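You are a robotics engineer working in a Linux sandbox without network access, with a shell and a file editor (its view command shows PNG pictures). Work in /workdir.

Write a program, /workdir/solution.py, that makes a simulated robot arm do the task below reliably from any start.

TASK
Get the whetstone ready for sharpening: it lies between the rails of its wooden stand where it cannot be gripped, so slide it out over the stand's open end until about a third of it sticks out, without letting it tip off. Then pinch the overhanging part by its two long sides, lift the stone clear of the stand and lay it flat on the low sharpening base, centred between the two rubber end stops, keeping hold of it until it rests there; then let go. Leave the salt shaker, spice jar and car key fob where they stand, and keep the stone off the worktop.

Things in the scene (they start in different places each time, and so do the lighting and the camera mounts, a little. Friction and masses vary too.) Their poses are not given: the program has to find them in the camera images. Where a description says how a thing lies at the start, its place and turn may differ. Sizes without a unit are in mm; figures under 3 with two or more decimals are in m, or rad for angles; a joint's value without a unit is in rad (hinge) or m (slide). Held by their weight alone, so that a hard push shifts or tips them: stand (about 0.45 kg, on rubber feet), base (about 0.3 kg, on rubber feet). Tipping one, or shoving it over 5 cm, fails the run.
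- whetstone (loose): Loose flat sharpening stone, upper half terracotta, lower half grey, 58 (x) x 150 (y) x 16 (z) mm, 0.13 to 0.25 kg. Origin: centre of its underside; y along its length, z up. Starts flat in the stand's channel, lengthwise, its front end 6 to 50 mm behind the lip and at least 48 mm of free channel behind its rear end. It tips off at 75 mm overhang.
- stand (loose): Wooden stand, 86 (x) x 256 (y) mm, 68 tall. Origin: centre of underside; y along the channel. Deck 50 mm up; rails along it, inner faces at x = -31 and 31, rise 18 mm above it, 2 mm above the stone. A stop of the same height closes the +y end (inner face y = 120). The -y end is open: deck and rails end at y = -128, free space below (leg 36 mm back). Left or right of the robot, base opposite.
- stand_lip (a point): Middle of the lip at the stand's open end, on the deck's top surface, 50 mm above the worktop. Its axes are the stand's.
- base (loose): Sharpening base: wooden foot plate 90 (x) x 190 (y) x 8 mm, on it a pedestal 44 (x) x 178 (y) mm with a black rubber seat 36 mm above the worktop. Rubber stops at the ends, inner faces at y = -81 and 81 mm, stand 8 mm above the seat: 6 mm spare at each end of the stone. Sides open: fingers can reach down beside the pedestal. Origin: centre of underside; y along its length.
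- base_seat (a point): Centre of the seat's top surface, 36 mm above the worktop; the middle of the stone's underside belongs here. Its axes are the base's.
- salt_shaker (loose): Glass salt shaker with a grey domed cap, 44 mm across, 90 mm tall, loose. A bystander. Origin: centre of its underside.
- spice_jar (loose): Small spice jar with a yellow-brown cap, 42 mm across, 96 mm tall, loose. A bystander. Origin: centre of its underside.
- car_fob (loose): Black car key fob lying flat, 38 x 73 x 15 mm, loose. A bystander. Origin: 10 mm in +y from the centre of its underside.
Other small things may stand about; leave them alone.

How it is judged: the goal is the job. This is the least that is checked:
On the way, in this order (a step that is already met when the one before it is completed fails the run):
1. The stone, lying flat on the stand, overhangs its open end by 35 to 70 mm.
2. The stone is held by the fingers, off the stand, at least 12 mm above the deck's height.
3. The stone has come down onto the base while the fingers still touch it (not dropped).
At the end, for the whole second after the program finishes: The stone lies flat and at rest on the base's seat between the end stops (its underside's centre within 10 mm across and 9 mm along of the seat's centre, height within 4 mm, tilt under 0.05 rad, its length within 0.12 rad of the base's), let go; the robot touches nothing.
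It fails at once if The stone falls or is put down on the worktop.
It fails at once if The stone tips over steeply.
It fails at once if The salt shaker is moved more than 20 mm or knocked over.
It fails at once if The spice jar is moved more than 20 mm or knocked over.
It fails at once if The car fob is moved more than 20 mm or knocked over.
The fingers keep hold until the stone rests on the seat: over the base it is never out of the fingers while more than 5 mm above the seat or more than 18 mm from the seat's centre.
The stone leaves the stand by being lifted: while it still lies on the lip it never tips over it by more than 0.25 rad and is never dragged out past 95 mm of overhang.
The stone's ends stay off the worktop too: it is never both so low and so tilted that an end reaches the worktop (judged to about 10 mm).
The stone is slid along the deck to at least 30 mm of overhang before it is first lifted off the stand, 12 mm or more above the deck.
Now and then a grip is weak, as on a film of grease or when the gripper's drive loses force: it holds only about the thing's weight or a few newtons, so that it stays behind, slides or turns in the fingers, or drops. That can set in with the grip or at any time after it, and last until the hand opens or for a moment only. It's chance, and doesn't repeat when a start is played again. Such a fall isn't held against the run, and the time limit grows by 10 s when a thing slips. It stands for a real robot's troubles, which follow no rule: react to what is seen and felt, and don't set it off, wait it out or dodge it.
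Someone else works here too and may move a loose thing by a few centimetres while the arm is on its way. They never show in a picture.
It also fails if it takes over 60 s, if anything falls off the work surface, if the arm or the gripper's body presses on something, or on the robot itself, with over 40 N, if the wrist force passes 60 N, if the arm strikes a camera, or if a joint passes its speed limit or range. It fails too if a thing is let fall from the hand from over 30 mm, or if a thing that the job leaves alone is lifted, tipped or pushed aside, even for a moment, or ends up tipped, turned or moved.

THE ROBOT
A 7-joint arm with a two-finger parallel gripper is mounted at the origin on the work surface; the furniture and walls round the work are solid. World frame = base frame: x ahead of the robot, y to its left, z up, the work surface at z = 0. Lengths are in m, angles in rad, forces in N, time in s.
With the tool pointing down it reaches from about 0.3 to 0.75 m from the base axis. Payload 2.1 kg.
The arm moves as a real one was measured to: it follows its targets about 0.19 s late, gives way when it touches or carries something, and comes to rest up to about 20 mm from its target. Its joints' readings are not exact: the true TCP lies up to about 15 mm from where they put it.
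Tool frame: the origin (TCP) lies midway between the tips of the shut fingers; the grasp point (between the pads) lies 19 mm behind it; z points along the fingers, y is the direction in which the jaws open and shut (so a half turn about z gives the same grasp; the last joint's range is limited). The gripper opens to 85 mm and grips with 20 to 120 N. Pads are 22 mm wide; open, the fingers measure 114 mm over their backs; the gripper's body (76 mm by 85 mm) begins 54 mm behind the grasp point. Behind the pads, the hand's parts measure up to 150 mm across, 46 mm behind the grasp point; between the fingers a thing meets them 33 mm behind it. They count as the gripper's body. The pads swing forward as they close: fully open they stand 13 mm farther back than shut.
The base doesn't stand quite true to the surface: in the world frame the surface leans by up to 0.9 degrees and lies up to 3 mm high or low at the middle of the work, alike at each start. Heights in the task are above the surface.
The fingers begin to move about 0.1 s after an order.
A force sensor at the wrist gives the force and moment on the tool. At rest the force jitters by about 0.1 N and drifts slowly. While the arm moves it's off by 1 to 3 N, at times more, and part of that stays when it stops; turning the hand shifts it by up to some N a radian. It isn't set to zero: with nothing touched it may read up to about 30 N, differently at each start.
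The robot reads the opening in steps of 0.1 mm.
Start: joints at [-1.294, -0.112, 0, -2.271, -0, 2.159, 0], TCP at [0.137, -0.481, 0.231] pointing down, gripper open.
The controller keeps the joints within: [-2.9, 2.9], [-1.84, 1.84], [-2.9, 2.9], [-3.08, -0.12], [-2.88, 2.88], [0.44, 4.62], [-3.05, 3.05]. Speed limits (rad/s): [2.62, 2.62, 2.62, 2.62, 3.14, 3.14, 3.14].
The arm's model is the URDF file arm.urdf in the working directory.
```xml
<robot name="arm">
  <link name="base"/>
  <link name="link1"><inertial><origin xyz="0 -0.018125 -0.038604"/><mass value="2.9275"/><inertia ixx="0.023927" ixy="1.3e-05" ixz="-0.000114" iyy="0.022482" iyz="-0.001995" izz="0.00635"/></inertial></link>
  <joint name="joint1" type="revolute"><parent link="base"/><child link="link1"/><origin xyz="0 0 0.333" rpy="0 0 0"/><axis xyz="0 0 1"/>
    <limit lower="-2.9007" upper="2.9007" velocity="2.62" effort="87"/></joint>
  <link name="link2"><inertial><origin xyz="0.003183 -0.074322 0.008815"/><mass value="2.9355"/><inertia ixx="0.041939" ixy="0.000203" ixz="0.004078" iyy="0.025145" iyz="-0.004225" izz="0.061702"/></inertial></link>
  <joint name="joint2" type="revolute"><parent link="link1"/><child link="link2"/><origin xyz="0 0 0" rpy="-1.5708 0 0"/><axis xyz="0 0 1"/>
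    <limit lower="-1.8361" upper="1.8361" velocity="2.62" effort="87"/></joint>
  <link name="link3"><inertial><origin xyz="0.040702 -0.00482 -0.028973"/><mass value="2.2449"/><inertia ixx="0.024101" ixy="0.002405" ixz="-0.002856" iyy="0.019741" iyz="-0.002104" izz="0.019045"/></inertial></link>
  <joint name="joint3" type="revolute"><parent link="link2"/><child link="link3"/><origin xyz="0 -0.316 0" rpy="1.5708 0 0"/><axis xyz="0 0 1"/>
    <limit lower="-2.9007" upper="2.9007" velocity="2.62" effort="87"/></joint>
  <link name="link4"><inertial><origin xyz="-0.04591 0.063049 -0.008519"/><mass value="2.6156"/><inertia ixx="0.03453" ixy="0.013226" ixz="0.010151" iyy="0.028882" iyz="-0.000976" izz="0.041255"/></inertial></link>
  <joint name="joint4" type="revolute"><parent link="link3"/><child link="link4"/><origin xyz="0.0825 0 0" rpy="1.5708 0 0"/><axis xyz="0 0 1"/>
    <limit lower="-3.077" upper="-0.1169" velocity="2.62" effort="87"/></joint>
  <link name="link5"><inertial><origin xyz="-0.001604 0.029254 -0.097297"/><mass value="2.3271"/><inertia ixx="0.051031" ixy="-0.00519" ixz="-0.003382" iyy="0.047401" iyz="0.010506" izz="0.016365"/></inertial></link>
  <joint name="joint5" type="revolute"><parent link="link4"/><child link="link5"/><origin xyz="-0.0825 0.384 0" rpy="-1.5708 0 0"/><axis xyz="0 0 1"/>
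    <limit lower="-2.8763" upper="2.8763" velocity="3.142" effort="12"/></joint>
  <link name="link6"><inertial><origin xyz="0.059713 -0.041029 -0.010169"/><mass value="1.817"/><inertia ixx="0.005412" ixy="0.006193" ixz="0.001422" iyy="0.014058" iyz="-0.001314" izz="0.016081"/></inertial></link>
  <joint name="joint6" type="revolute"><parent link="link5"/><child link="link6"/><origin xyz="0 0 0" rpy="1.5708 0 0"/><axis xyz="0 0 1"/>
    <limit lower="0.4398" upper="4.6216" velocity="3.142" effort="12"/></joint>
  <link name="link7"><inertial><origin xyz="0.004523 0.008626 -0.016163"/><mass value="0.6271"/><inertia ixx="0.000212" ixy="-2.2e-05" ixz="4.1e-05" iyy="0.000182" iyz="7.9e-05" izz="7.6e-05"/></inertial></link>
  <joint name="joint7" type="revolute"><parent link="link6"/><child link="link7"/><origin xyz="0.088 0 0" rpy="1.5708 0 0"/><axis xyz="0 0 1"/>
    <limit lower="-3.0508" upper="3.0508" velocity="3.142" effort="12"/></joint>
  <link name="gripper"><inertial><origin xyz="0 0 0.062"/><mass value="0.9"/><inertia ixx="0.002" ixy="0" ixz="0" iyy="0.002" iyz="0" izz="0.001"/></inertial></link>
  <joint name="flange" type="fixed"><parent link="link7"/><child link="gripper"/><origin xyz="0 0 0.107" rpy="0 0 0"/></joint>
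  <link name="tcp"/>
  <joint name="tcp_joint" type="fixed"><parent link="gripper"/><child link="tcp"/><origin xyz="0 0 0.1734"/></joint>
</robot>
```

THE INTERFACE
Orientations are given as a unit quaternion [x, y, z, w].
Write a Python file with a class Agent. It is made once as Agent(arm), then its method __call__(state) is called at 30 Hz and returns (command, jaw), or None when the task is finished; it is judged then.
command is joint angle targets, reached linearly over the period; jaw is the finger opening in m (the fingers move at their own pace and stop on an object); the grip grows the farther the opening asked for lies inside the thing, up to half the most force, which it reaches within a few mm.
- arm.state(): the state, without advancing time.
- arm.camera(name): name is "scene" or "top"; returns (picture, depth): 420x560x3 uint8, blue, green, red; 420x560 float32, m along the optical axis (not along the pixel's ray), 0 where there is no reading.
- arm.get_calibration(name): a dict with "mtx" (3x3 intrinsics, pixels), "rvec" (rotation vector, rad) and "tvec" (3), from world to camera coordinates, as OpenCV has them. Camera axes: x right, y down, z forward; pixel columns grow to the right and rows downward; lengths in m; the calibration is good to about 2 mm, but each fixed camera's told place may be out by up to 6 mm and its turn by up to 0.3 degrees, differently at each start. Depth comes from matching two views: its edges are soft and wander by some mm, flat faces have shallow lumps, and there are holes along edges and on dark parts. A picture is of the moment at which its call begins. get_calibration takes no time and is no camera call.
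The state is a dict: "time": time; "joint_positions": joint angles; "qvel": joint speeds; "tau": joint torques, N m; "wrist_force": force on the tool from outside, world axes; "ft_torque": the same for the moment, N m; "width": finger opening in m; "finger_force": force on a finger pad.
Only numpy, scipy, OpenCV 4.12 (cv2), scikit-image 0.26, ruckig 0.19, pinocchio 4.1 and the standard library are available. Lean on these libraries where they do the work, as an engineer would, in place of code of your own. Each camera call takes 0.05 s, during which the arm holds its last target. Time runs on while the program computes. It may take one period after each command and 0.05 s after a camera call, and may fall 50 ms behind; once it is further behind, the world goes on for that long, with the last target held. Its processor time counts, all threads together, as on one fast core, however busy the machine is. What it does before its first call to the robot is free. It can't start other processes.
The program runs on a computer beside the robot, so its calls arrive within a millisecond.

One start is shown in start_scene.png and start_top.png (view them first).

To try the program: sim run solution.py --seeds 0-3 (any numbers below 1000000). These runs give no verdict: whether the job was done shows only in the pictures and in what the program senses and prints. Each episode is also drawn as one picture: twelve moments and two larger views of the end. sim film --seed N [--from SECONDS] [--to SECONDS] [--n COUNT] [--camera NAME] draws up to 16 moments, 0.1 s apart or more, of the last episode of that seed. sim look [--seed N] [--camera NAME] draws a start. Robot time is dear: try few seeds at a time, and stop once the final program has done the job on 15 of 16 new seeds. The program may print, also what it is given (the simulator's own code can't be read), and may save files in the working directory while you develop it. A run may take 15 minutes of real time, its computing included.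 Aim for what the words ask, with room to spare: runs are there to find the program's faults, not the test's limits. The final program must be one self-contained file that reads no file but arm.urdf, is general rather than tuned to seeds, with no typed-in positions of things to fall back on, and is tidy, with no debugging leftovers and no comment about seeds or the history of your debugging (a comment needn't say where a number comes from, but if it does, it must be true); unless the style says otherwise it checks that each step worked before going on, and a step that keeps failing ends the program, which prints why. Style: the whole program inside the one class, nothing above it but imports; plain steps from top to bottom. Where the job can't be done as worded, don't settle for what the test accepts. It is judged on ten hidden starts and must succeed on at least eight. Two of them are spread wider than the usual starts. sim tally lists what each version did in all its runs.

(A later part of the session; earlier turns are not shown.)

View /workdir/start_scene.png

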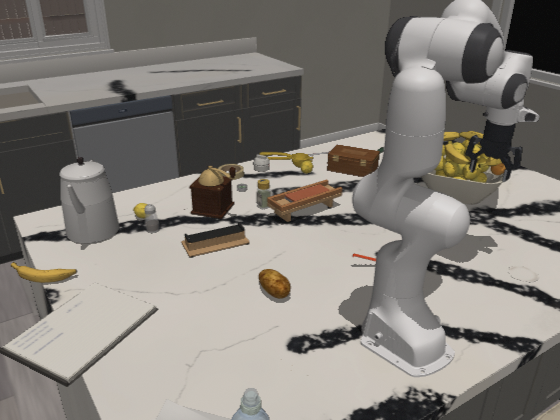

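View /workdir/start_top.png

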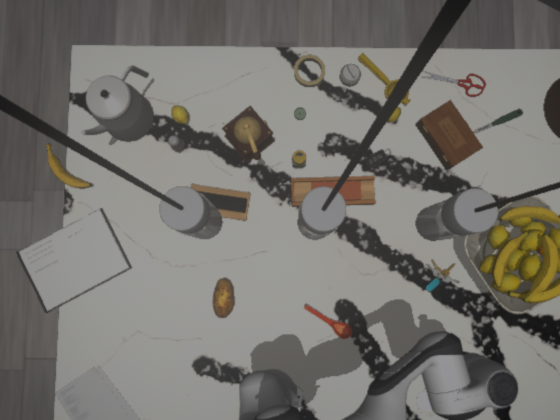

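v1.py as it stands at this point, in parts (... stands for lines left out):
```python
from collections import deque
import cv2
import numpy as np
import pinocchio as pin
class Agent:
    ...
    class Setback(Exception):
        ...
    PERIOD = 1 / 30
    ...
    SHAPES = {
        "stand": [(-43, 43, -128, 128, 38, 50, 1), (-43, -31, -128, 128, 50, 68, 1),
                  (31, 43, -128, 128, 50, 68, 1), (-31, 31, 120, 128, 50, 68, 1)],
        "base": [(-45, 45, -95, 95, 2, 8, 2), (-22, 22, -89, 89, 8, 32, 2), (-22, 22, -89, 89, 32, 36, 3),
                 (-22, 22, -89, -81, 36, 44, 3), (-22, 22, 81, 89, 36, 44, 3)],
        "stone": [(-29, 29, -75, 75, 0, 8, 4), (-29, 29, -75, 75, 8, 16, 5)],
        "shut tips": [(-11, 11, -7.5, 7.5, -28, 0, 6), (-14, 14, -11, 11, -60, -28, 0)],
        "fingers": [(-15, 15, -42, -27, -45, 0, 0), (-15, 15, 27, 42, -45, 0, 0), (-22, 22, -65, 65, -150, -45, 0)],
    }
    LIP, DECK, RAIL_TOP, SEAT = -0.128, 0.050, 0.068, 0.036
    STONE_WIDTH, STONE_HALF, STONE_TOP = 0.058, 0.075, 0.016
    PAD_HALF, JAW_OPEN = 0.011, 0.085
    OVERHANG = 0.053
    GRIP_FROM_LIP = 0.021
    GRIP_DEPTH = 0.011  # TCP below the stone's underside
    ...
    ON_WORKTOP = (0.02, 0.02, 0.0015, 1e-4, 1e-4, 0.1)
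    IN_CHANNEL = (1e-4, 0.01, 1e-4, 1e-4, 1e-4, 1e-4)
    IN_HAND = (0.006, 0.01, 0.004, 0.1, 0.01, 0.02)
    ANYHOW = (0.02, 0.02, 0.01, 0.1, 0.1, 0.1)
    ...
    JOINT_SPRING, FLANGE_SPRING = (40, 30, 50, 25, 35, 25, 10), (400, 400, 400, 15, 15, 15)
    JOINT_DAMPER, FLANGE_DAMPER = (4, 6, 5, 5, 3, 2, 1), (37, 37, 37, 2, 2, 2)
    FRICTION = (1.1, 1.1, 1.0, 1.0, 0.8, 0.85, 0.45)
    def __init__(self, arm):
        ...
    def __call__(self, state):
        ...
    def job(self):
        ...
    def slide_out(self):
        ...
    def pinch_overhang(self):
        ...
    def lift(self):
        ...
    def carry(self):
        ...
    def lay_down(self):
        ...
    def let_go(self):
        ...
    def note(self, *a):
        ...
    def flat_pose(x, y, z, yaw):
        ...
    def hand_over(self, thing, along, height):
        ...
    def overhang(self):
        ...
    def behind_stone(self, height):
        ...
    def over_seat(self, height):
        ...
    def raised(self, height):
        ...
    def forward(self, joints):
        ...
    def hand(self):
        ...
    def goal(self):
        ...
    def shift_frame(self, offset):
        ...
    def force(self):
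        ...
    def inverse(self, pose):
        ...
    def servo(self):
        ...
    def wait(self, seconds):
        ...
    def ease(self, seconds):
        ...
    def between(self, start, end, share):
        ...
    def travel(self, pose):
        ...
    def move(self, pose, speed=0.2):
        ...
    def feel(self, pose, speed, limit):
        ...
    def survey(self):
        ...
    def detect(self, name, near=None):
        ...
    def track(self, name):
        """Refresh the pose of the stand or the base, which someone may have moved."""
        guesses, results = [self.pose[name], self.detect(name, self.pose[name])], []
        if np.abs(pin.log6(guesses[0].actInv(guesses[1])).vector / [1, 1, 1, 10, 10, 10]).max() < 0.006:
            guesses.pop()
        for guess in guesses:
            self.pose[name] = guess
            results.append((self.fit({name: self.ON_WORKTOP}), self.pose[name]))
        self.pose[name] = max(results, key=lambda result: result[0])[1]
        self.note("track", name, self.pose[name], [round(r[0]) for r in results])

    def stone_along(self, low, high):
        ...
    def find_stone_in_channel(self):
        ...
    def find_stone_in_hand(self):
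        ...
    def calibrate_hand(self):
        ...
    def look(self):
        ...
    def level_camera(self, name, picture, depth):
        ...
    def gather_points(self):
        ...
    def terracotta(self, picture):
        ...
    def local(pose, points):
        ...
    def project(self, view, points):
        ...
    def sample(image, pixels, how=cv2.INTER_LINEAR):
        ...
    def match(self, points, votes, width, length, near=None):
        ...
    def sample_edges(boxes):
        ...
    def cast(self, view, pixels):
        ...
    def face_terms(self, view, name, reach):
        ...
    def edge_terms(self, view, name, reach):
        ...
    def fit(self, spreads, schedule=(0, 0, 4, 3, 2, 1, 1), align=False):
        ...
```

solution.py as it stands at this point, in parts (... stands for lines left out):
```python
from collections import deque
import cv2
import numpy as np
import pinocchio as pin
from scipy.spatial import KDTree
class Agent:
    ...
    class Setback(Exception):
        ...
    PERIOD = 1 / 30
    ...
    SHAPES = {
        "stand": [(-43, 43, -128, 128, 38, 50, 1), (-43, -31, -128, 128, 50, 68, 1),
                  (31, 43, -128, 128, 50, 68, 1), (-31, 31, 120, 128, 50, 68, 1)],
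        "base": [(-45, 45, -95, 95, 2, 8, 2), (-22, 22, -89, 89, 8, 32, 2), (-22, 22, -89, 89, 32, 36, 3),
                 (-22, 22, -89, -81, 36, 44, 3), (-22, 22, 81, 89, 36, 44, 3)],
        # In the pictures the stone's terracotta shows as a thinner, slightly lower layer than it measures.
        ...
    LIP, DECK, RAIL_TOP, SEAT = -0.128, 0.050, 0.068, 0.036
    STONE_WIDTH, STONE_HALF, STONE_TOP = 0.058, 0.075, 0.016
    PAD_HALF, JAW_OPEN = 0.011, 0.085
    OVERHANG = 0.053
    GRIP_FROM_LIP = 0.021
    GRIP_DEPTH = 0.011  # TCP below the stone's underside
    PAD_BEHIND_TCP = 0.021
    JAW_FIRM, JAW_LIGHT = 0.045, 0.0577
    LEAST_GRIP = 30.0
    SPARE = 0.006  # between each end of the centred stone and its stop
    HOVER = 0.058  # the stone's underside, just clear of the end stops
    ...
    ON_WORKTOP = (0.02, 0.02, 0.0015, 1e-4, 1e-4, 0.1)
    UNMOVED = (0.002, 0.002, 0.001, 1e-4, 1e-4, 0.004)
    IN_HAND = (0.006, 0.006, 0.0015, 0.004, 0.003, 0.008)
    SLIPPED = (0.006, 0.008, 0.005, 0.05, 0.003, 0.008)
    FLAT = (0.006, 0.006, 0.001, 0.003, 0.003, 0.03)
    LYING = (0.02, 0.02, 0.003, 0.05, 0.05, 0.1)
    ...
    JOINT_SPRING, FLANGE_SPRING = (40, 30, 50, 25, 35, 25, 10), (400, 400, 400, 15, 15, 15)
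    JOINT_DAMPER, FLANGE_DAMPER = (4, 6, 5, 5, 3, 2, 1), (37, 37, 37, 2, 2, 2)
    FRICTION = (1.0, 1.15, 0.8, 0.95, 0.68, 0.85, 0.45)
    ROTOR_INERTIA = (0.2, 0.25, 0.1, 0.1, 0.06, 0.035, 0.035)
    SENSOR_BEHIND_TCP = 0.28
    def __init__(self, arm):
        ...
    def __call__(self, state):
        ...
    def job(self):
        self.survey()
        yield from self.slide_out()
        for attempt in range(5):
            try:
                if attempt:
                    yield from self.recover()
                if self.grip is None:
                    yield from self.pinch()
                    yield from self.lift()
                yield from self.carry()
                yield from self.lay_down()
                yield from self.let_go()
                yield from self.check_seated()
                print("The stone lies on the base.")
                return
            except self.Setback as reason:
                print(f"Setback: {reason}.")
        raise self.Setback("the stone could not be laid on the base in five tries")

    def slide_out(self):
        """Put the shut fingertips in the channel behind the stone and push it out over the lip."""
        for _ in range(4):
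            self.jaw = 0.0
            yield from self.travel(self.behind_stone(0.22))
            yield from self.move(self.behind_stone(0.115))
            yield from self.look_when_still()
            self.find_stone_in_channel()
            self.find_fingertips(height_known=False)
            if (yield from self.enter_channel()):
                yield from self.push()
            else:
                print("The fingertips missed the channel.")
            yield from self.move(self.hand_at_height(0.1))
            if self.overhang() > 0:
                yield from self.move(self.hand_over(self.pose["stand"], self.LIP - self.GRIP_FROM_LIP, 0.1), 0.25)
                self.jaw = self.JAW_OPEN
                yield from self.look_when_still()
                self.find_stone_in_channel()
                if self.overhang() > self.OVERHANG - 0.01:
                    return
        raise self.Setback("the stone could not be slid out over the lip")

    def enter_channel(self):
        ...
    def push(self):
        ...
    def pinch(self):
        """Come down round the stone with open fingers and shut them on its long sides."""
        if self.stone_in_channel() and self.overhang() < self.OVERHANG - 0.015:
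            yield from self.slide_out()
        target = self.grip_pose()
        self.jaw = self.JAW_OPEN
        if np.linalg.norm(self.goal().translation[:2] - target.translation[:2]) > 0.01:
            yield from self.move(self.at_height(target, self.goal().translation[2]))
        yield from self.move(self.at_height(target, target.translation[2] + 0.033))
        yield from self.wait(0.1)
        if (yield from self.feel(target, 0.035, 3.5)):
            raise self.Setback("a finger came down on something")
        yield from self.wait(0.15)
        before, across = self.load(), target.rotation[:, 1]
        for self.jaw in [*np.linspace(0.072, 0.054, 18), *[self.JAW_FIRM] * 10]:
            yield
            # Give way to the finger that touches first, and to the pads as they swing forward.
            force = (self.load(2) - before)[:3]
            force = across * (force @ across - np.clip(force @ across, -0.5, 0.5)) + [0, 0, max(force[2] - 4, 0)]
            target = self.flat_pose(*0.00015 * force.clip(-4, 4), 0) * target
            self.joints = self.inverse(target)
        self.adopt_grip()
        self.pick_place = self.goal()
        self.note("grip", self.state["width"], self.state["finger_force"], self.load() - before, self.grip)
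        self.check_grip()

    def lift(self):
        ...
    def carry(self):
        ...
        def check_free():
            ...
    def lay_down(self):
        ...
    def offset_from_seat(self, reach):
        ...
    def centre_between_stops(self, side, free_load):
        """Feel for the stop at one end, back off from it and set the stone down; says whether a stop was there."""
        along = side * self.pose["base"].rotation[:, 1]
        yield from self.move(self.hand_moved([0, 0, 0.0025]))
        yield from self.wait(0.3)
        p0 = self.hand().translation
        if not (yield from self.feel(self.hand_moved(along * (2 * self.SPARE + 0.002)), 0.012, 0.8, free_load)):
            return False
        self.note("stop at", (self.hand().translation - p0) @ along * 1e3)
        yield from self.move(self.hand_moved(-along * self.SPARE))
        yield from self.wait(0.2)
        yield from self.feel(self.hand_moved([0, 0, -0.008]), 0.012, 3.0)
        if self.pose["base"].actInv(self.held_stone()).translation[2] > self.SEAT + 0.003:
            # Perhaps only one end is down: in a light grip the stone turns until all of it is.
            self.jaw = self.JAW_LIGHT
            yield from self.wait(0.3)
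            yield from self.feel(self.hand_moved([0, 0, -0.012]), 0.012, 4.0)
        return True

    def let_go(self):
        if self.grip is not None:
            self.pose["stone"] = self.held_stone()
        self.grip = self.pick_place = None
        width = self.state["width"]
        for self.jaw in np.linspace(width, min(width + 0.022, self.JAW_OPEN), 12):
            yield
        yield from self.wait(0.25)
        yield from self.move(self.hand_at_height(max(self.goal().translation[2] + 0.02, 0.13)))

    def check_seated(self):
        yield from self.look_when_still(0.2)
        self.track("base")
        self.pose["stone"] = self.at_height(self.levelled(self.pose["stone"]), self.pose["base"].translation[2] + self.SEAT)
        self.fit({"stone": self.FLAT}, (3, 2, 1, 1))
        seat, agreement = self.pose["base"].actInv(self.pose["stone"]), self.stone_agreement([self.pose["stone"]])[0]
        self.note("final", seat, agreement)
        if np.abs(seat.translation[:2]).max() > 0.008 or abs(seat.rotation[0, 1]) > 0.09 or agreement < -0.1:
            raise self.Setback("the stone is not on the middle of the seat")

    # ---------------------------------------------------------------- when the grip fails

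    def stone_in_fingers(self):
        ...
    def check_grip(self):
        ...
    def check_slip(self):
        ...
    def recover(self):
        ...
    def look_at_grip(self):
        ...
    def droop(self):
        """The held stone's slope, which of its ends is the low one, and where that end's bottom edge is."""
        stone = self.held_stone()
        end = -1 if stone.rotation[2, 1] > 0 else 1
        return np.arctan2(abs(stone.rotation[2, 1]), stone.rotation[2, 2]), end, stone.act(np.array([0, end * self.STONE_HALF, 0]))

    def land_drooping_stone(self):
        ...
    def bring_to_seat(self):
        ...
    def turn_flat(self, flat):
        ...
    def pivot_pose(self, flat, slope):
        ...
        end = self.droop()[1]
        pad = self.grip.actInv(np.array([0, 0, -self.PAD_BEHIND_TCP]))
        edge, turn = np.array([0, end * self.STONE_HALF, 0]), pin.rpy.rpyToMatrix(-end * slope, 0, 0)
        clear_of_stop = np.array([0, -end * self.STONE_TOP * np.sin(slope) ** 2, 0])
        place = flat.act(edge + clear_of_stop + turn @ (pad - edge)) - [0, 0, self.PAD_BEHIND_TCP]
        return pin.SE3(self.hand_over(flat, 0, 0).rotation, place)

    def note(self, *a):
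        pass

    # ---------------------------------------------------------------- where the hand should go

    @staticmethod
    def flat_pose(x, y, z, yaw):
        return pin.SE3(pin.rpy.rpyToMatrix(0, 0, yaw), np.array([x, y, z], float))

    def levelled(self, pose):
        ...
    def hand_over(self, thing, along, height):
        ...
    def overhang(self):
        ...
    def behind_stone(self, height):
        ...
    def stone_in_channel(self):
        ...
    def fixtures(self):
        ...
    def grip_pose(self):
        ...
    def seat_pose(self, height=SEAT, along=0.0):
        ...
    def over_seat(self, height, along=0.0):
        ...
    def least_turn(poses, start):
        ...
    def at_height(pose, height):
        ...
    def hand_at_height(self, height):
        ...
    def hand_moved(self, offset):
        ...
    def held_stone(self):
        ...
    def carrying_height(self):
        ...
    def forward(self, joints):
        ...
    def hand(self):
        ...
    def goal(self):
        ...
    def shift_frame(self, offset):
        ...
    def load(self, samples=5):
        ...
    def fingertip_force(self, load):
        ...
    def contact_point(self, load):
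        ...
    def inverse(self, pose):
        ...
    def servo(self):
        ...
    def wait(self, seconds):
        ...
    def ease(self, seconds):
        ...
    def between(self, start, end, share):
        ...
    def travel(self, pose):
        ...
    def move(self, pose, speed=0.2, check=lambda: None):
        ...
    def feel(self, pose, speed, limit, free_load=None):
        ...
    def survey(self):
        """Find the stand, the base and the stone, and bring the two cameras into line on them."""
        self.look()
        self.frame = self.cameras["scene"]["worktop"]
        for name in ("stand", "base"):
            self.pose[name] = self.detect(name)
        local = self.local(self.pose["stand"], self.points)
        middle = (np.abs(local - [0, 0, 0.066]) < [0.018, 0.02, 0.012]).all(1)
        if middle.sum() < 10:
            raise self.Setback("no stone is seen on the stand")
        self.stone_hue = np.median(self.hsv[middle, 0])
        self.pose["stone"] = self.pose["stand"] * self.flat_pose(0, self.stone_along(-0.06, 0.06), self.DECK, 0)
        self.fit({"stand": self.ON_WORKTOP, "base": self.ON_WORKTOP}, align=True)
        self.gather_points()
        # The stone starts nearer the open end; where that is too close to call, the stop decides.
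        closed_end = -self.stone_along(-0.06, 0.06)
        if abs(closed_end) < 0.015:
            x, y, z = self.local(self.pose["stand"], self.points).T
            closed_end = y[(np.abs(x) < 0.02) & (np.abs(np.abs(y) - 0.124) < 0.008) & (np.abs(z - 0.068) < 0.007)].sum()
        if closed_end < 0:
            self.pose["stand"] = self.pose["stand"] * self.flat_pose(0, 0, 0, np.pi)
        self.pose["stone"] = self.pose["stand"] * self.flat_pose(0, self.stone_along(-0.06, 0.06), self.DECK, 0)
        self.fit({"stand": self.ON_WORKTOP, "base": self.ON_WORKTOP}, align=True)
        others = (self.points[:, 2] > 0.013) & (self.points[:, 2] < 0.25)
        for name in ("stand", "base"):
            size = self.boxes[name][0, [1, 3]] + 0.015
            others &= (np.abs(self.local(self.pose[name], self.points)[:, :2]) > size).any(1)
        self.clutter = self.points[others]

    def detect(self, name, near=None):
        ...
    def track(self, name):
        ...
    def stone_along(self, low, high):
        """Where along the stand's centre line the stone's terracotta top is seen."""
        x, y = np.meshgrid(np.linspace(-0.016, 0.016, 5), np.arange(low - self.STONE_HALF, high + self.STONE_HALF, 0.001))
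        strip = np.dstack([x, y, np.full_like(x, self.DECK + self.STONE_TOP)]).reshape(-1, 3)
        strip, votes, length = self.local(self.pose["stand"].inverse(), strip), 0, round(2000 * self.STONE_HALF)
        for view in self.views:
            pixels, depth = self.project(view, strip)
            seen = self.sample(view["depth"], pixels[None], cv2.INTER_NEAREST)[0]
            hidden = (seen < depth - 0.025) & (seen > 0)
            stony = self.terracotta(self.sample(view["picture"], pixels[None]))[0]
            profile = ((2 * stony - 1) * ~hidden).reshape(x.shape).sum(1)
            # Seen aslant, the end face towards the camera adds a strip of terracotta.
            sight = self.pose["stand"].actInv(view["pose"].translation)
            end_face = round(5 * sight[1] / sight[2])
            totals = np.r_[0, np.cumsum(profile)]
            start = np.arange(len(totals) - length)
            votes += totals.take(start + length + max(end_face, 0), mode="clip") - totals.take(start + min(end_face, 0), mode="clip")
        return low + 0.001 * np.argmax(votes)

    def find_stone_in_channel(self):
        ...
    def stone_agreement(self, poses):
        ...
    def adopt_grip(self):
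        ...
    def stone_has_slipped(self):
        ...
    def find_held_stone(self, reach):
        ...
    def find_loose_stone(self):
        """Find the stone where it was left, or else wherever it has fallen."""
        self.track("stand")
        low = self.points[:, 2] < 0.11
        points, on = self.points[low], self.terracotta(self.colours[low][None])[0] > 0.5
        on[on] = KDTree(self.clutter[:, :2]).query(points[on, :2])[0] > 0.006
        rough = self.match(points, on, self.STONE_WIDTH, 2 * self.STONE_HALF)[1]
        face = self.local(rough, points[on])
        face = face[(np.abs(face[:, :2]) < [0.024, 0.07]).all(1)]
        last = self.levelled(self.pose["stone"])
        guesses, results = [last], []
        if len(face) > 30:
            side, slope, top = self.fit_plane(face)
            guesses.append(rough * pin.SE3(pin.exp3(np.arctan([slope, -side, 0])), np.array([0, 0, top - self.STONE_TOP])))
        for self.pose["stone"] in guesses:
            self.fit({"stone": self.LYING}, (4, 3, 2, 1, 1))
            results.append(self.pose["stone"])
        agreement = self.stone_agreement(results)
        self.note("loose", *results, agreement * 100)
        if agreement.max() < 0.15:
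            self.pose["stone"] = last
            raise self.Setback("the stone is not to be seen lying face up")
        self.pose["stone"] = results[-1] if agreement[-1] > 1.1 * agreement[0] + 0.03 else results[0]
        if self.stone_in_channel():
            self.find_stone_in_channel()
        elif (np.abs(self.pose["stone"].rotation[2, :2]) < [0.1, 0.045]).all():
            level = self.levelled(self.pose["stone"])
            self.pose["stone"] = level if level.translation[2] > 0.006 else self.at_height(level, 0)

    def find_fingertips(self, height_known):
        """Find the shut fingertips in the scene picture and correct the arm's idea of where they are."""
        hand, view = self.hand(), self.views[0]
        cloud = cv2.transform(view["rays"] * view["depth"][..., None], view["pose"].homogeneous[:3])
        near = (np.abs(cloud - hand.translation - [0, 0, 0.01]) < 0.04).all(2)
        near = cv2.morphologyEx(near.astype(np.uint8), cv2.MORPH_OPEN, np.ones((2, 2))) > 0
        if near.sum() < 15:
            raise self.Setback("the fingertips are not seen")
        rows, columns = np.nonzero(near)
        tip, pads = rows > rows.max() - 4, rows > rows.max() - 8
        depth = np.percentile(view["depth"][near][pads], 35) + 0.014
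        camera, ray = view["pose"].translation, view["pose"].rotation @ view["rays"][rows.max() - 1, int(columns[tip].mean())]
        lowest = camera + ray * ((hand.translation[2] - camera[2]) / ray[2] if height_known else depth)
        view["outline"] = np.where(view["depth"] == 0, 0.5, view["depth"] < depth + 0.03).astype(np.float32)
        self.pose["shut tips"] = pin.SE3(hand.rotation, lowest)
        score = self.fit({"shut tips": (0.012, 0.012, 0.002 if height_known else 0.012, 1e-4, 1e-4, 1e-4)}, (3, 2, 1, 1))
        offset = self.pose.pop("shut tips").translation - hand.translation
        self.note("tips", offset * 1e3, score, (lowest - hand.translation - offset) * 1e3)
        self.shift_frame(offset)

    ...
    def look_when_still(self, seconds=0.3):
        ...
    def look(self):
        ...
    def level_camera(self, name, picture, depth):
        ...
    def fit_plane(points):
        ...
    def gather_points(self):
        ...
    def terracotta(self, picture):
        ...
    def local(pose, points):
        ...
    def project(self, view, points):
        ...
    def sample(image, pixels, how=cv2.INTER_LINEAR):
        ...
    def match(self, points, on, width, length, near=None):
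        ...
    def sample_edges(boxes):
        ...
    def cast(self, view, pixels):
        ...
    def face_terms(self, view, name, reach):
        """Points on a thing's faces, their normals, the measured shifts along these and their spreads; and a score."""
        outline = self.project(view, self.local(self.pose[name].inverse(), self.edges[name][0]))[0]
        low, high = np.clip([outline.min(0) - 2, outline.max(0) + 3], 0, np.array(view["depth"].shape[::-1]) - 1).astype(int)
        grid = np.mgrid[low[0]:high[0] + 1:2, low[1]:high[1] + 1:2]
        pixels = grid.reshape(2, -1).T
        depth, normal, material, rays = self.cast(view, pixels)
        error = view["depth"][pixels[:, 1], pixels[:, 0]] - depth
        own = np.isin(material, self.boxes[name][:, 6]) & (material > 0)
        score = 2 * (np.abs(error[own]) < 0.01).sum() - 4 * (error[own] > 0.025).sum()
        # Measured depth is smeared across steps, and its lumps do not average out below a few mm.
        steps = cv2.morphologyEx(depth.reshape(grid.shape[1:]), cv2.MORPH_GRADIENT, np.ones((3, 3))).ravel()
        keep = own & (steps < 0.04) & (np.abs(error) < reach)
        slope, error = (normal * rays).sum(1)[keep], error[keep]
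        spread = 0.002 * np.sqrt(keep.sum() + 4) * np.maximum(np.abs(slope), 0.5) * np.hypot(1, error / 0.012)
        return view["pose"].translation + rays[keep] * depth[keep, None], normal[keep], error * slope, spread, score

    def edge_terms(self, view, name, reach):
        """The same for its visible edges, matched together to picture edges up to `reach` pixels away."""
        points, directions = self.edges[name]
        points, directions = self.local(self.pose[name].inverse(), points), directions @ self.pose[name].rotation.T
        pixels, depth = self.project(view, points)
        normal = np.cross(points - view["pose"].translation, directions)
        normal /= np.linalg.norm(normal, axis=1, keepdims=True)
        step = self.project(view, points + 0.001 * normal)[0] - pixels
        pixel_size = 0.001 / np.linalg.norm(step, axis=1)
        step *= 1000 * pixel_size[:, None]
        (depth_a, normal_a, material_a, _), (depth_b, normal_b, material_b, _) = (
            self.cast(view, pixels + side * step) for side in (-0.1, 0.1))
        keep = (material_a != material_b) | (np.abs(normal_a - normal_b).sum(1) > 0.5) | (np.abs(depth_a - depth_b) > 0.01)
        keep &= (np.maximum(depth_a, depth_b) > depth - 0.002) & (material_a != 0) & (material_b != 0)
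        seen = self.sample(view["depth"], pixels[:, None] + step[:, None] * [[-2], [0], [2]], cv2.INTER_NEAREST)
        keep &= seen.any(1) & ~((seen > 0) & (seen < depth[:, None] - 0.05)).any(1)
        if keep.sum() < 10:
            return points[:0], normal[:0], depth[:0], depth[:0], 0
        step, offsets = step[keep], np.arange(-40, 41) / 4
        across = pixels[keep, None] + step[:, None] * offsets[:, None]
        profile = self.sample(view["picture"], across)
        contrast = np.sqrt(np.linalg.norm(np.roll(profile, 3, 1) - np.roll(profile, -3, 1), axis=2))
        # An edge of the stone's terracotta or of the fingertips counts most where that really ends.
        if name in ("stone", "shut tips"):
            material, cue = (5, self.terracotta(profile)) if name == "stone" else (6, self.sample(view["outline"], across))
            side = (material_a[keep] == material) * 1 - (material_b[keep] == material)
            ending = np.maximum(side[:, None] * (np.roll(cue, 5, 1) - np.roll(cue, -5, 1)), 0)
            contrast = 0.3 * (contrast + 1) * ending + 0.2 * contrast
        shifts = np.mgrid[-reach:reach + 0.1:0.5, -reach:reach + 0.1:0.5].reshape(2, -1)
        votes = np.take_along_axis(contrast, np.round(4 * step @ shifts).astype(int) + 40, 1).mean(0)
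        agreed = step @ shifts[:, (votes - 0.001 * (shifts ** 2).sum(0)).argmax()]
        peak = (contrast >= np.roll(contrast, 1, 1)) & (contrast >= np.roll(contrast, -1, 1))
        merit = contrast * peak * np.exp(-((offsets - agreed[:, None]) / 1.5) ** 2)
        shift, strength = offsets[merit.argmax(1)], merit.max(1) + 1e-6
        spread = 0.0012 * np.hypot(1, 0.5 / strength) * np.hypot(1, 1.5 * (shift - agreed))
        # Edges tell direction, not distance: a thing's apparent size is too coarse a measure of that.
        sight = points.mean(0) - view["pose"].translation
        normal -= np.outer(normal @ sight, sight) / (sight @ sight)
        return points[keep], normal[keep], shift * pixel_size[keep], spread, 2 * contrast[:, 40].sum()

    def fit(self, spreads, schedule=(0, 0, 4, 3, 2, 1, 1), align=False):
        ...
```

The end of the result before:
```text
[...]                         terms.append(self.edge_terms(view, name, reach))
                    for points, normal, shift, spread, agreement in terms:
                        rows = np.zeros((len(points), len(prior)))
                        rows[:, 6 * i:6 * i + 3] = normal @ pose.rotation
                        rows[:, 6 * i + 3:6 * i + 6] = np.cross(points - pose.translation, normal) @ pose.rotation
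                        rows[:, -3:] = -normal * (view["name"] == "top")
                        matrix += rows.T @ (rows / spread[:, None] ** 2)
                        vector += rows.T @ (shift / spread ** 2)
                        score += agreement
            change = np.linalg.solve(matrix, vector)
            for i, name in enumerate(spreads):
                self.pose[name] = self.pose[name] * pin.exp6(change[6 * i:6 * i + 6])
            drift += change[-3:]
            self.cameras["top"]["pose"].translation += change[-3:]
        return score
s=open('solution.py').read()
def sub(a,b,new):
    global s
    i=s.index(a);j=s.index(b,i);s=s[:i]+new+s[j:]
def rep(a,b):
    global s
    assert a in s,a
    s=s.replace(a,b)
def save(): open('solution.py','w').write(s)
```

```bash
cd /workdir && cat > strip.py <<'EOF'
exec(open('ed.py').read())
import re
rep('''    def note(self, *a):
        pass

''','')
s=re.sub(r'\n *self\.note\(.*','',s)
rep('        p0 = self.hand().translation\n','')
rep('''        score = self.fit({"shut tips": (0.012, 0.012, 0.002 if height_known else 0.012, 1e-4, 1e-4, 1e-4)}, (3, 2, 1, 1))
        offset = self.pose.pop("shut tips").translation - hand.translation
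        self.shift_frame(offset)
''','''        self.fit({"shut tips": (0.012, 0.012, 0.002 if height_known else 0.012, 1e-4, 1e-4, 1e-4)}, (3, 2, 1, 1))
        self.shift_frame(self.pose.pop("shut tips").translation - hand.translation)
''')
rep('''        for self.jaw in [*np.linspace(0.072, 0.054, 18), *[self.JAW_FIRM] * 10]:
            yield
''','''        for opening in [*np.linspace(0.072, 0.054, 18), *[self.JAW_FIRM] * 10]:
            self.jaw = opening
            yield
''')
rep('''        for self.jaw in np.linspace(width, min(width + 0.022, self.JAW_OPEN), 12):
            yield
''','''        for opening in np.linspace(width, min(width + 0.022, self.JAW_OPEN), 12):
            self.jaw = opening
            yield
''')
rep('''        for self.pose["stone"] in guesses:
''','''        for guess in guesses:
            self.pose["stone"] = guess
''')
rep('''                if self.overhang() > self.OVERHANG - 0.01:
                    return
''','''                if self.overhang() > self.OVERHANG - 0.01:
                    print(f"The stone overhangs the lip by {1000 * self.overhang():.0f} mm.")
                    return
''')
rep('''                print("The stone lies on the base.")
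''','')
rep('''        self.pose["stone"] = self.at_height(self.levelled(self.pose["stone"]), self.pose["base"].translation[2] + self.SEAT)
''','''        seat_height = self.pose["base"].translation[2] + self.SEAT
        self.pose["stone"] = self.at_height(self.levelled(self.pose["stone"]), seat_height)
''')
rep('''            raise self.Setback("the stone is not on the middle of the seat")
''','''            raise self.Setback("the stone is not on the middle of the seat")
        across, along, _ = 1000 * seat.translation
        print(f"The stone lies on the base, {across:.1f} mm across and {along:.1f} mm along from the seat's centre.")
''')
rep('''        return np.arctan2(abs(stone.rotation[2, 1]), stone.rotation[2, 2]), end, stone.act(np.array([0, end * self.STONE_HALF, 0]))
''','''        slope = np.arctan2(abs(stone.rotation[2, 1]), stone.rotation[2, 2])
        return slope, end, stone.act(np.array([0, end * self.STONE_HALF, 0]))
''')
rep('''            closed_end = y[(np.abs(x) < 0.02) & (np.abs(np.abs(y) - 0.124) < 0.008) & (np.abs(z - 0.068) < 0.007)].sum()
''','''            on_stop = (np.abs(x) < 0.02) & (np.abs(np.abs(y) - 0.124) < 0.008) & (np.abs(z - self.RAIL_TOP) < 0.007)
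            closed_end = y[on_stop].sum()
''')
rep('''        x, y = np.meshgrid(np.linspace(-0.016, 0.016, 5), np.arange(low - self.STONE_HALF, high + self.STONE_HALF, 0.001))
''','''        line = np.arange(low - self.STONE_HALF, high + self.STONE_HALF, 0.001)
        x, y = np.meshgrid(np.linspace(-0.016, 0.016, 5), line)
''')
rep('''            votes += totals.take(start + length + max(end_face, 0), mode="clip") - totals.take(start + min(end_face, 0), mode="clip")
''','''            first, last = start + min(end_face, 0), start + length + max(end_face, 0)
            votes += totals.take(last, mode="clip") - totals.take(first, mode="clip")
''')
rep('''            guesses.append(rough * pin.SE3(pin.exp3(np.arctan([slope, -side, 0])), np.array([0, 0, top - self.STONE_TOP])))
''','''            lean = pin.exp3(np.arctan([slope, -side, 0]))
            guesses.append(rough * pin.SE3(lean, np.array([0, 0, top - self.STONE_TOP])))
''')
rep('''        camera, ray = view["pose"].translation, view["pose"].rotation @ view["rays"][rows.max() - 1, int(columns[tip].mean())]
''','''        camera = view["pose"].translation
        ray = view["pose"].rotation @ view["rays"][rows.max() - 1, int(columns[tip].mean())]
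''')
rep('''        low, high = np.clip([outline.min(0) - 2, outline.max(0) + 3], 0, np.array(view["depth"].shape[::-1]) - 1).astype(int)
''','''        corner = np.array(view["depth"].shape[::-1]) - 1
        low, high = np.clip([outline.min(0) - 2, outline.max(0) + 3], 0, corner).astype(int)
''')
rep('''        keep = (material_a != material_b) | (np.abs(normal_a - normal_b).sum(1) > 0.5) | (np.abs(depth_a - depth_b) > 0.01)
''','''        crease = np.abs(normal_a - normal_b).sum(1) > 0.5
        keep = crease | (material_a != material_b) | (np.abs(depth_a - depth_b) > 0.01)
''')
rep('''            material, cue = (5, self.terracotta(profile)) if name == "stone" else (6, self.sample(view["outline"], across))
''','''            material = 5 if name == "stone" else 6
            cue = self.terracotta(profile) if name == "stone" else self.sample(view["outline"], across)
''')
save()
EOF
cp noted.py solution.py; python3 strip.py; awk 'length>120{print FILENAME": "FNR": "length}' solution.py; grep -n "note" solution.py
python3 - <<'EOF'
import ast,re
src=open('/workdir/solution.py').read();t=ast.parse(src)
cls=[n for n in t.body if isinstance(n,ast.ClassDef)][0]
for n in cls.body:
    if isinstance(n,ast.FunctionDef):
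        if len(re.findall(r'\b'+n.name+r'\b',src))<2: print('unused fn',n.name)
        st={x.id for x in ast.walk(n) if isinstance(x,ast.Name) and isinstance(x.ctx,ast.Store)}
        ld={x.id for x in ast.walk(n) if isinstance(x,ast.Name) and isinstance(x.ctx,ast.Load)}
        if st-ld-{'_'}: print(n.name,st-ld)
    elif isinstance(n,ast.Assign):
        for x in ast.walk(n.targets[0]):
            if isinstance(x,ast.Name) and len(re.findall(r'\b'+x.id+r'\b',src))<2: print('unused',x.id)
EOF
```

```text
unused fn __init__
unused fn __call__
```

```bash
cd /workdir && time sim run solution.py --seeds 100-103
```

```text
seed 100: ran (29.9 s, 1.43 s of it while the program computed)
  peaks (forces smoothed over 0.04 s; joint_speed as a share of its limit): {'wrist_N': 6.84, 'joint_speed': 0.57}
  printed:
    The stone overhangs the lip by 50 mm.
    The stone lies on the base, 0.1 mm across and -1.8 mm along from the seat's centre.
seed 101: ran (30.27 s, 1.41 s of it while the program computed)
  peaks (forces smoothed over 0.04 s; joint_speed as a share of its limit): {'wrist_N': 6.7, 'joint_speed': 0.62}
  printed:
    The stone overhangs the lip by 53 mm.
    The stone lies on the base, 4.5 mm across and -0.8 mm along from the seat's centre.
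seed 102: ran (28.5 s, 1.5 s of it while the program computed)
  peaks (forces smoothed over 0.04 s; joint_speed as a share of its limit): {'wrist_N': 7.59, 'joint_speed': 0.58}; upsets: ['base was moved 26 mm at 2.1 s']
  printed:
    The stone overhangs the lip by 52 mm.
    The stone lies on the base, 4.6 mm across and -0.7 mm along from the seat's centre.
seed 103: ran (29.77 s, 1.41 s of it while the program computed)
  peaks (forces smoothed over 0.04 s; joint_speed as a share of its limit): {'wrist_N': 14.89, 'joint_speed': 0.64}; upsets: ['base was moved 18 mm at 19.0 s']
  printed:
    The stone overhangs the lip by 46 mm.
    The stone lies on the base, 1.2 mm across and 0.2 mm along from the seat's centre.
seed 100 drawn, picture: /workdir/pics/film_49_100.png
seed 101 drawn, picture: /workdir/pics/film_49_101.png
seed 102 drawn, picture: /workdir/pics/film_49_102.png
seed 103 drawn, picture: /workdir/pics/film_49_103.png
4 run

real	1m8.185s
user	0m0.027s
sys	0m0.004s
```

View /workdir/pics/film_49_101.png

View /workdir/pics/film_49_103.png

View /workdir/pics/film_49_102.png

View /workdir/pics/film_49_100.png

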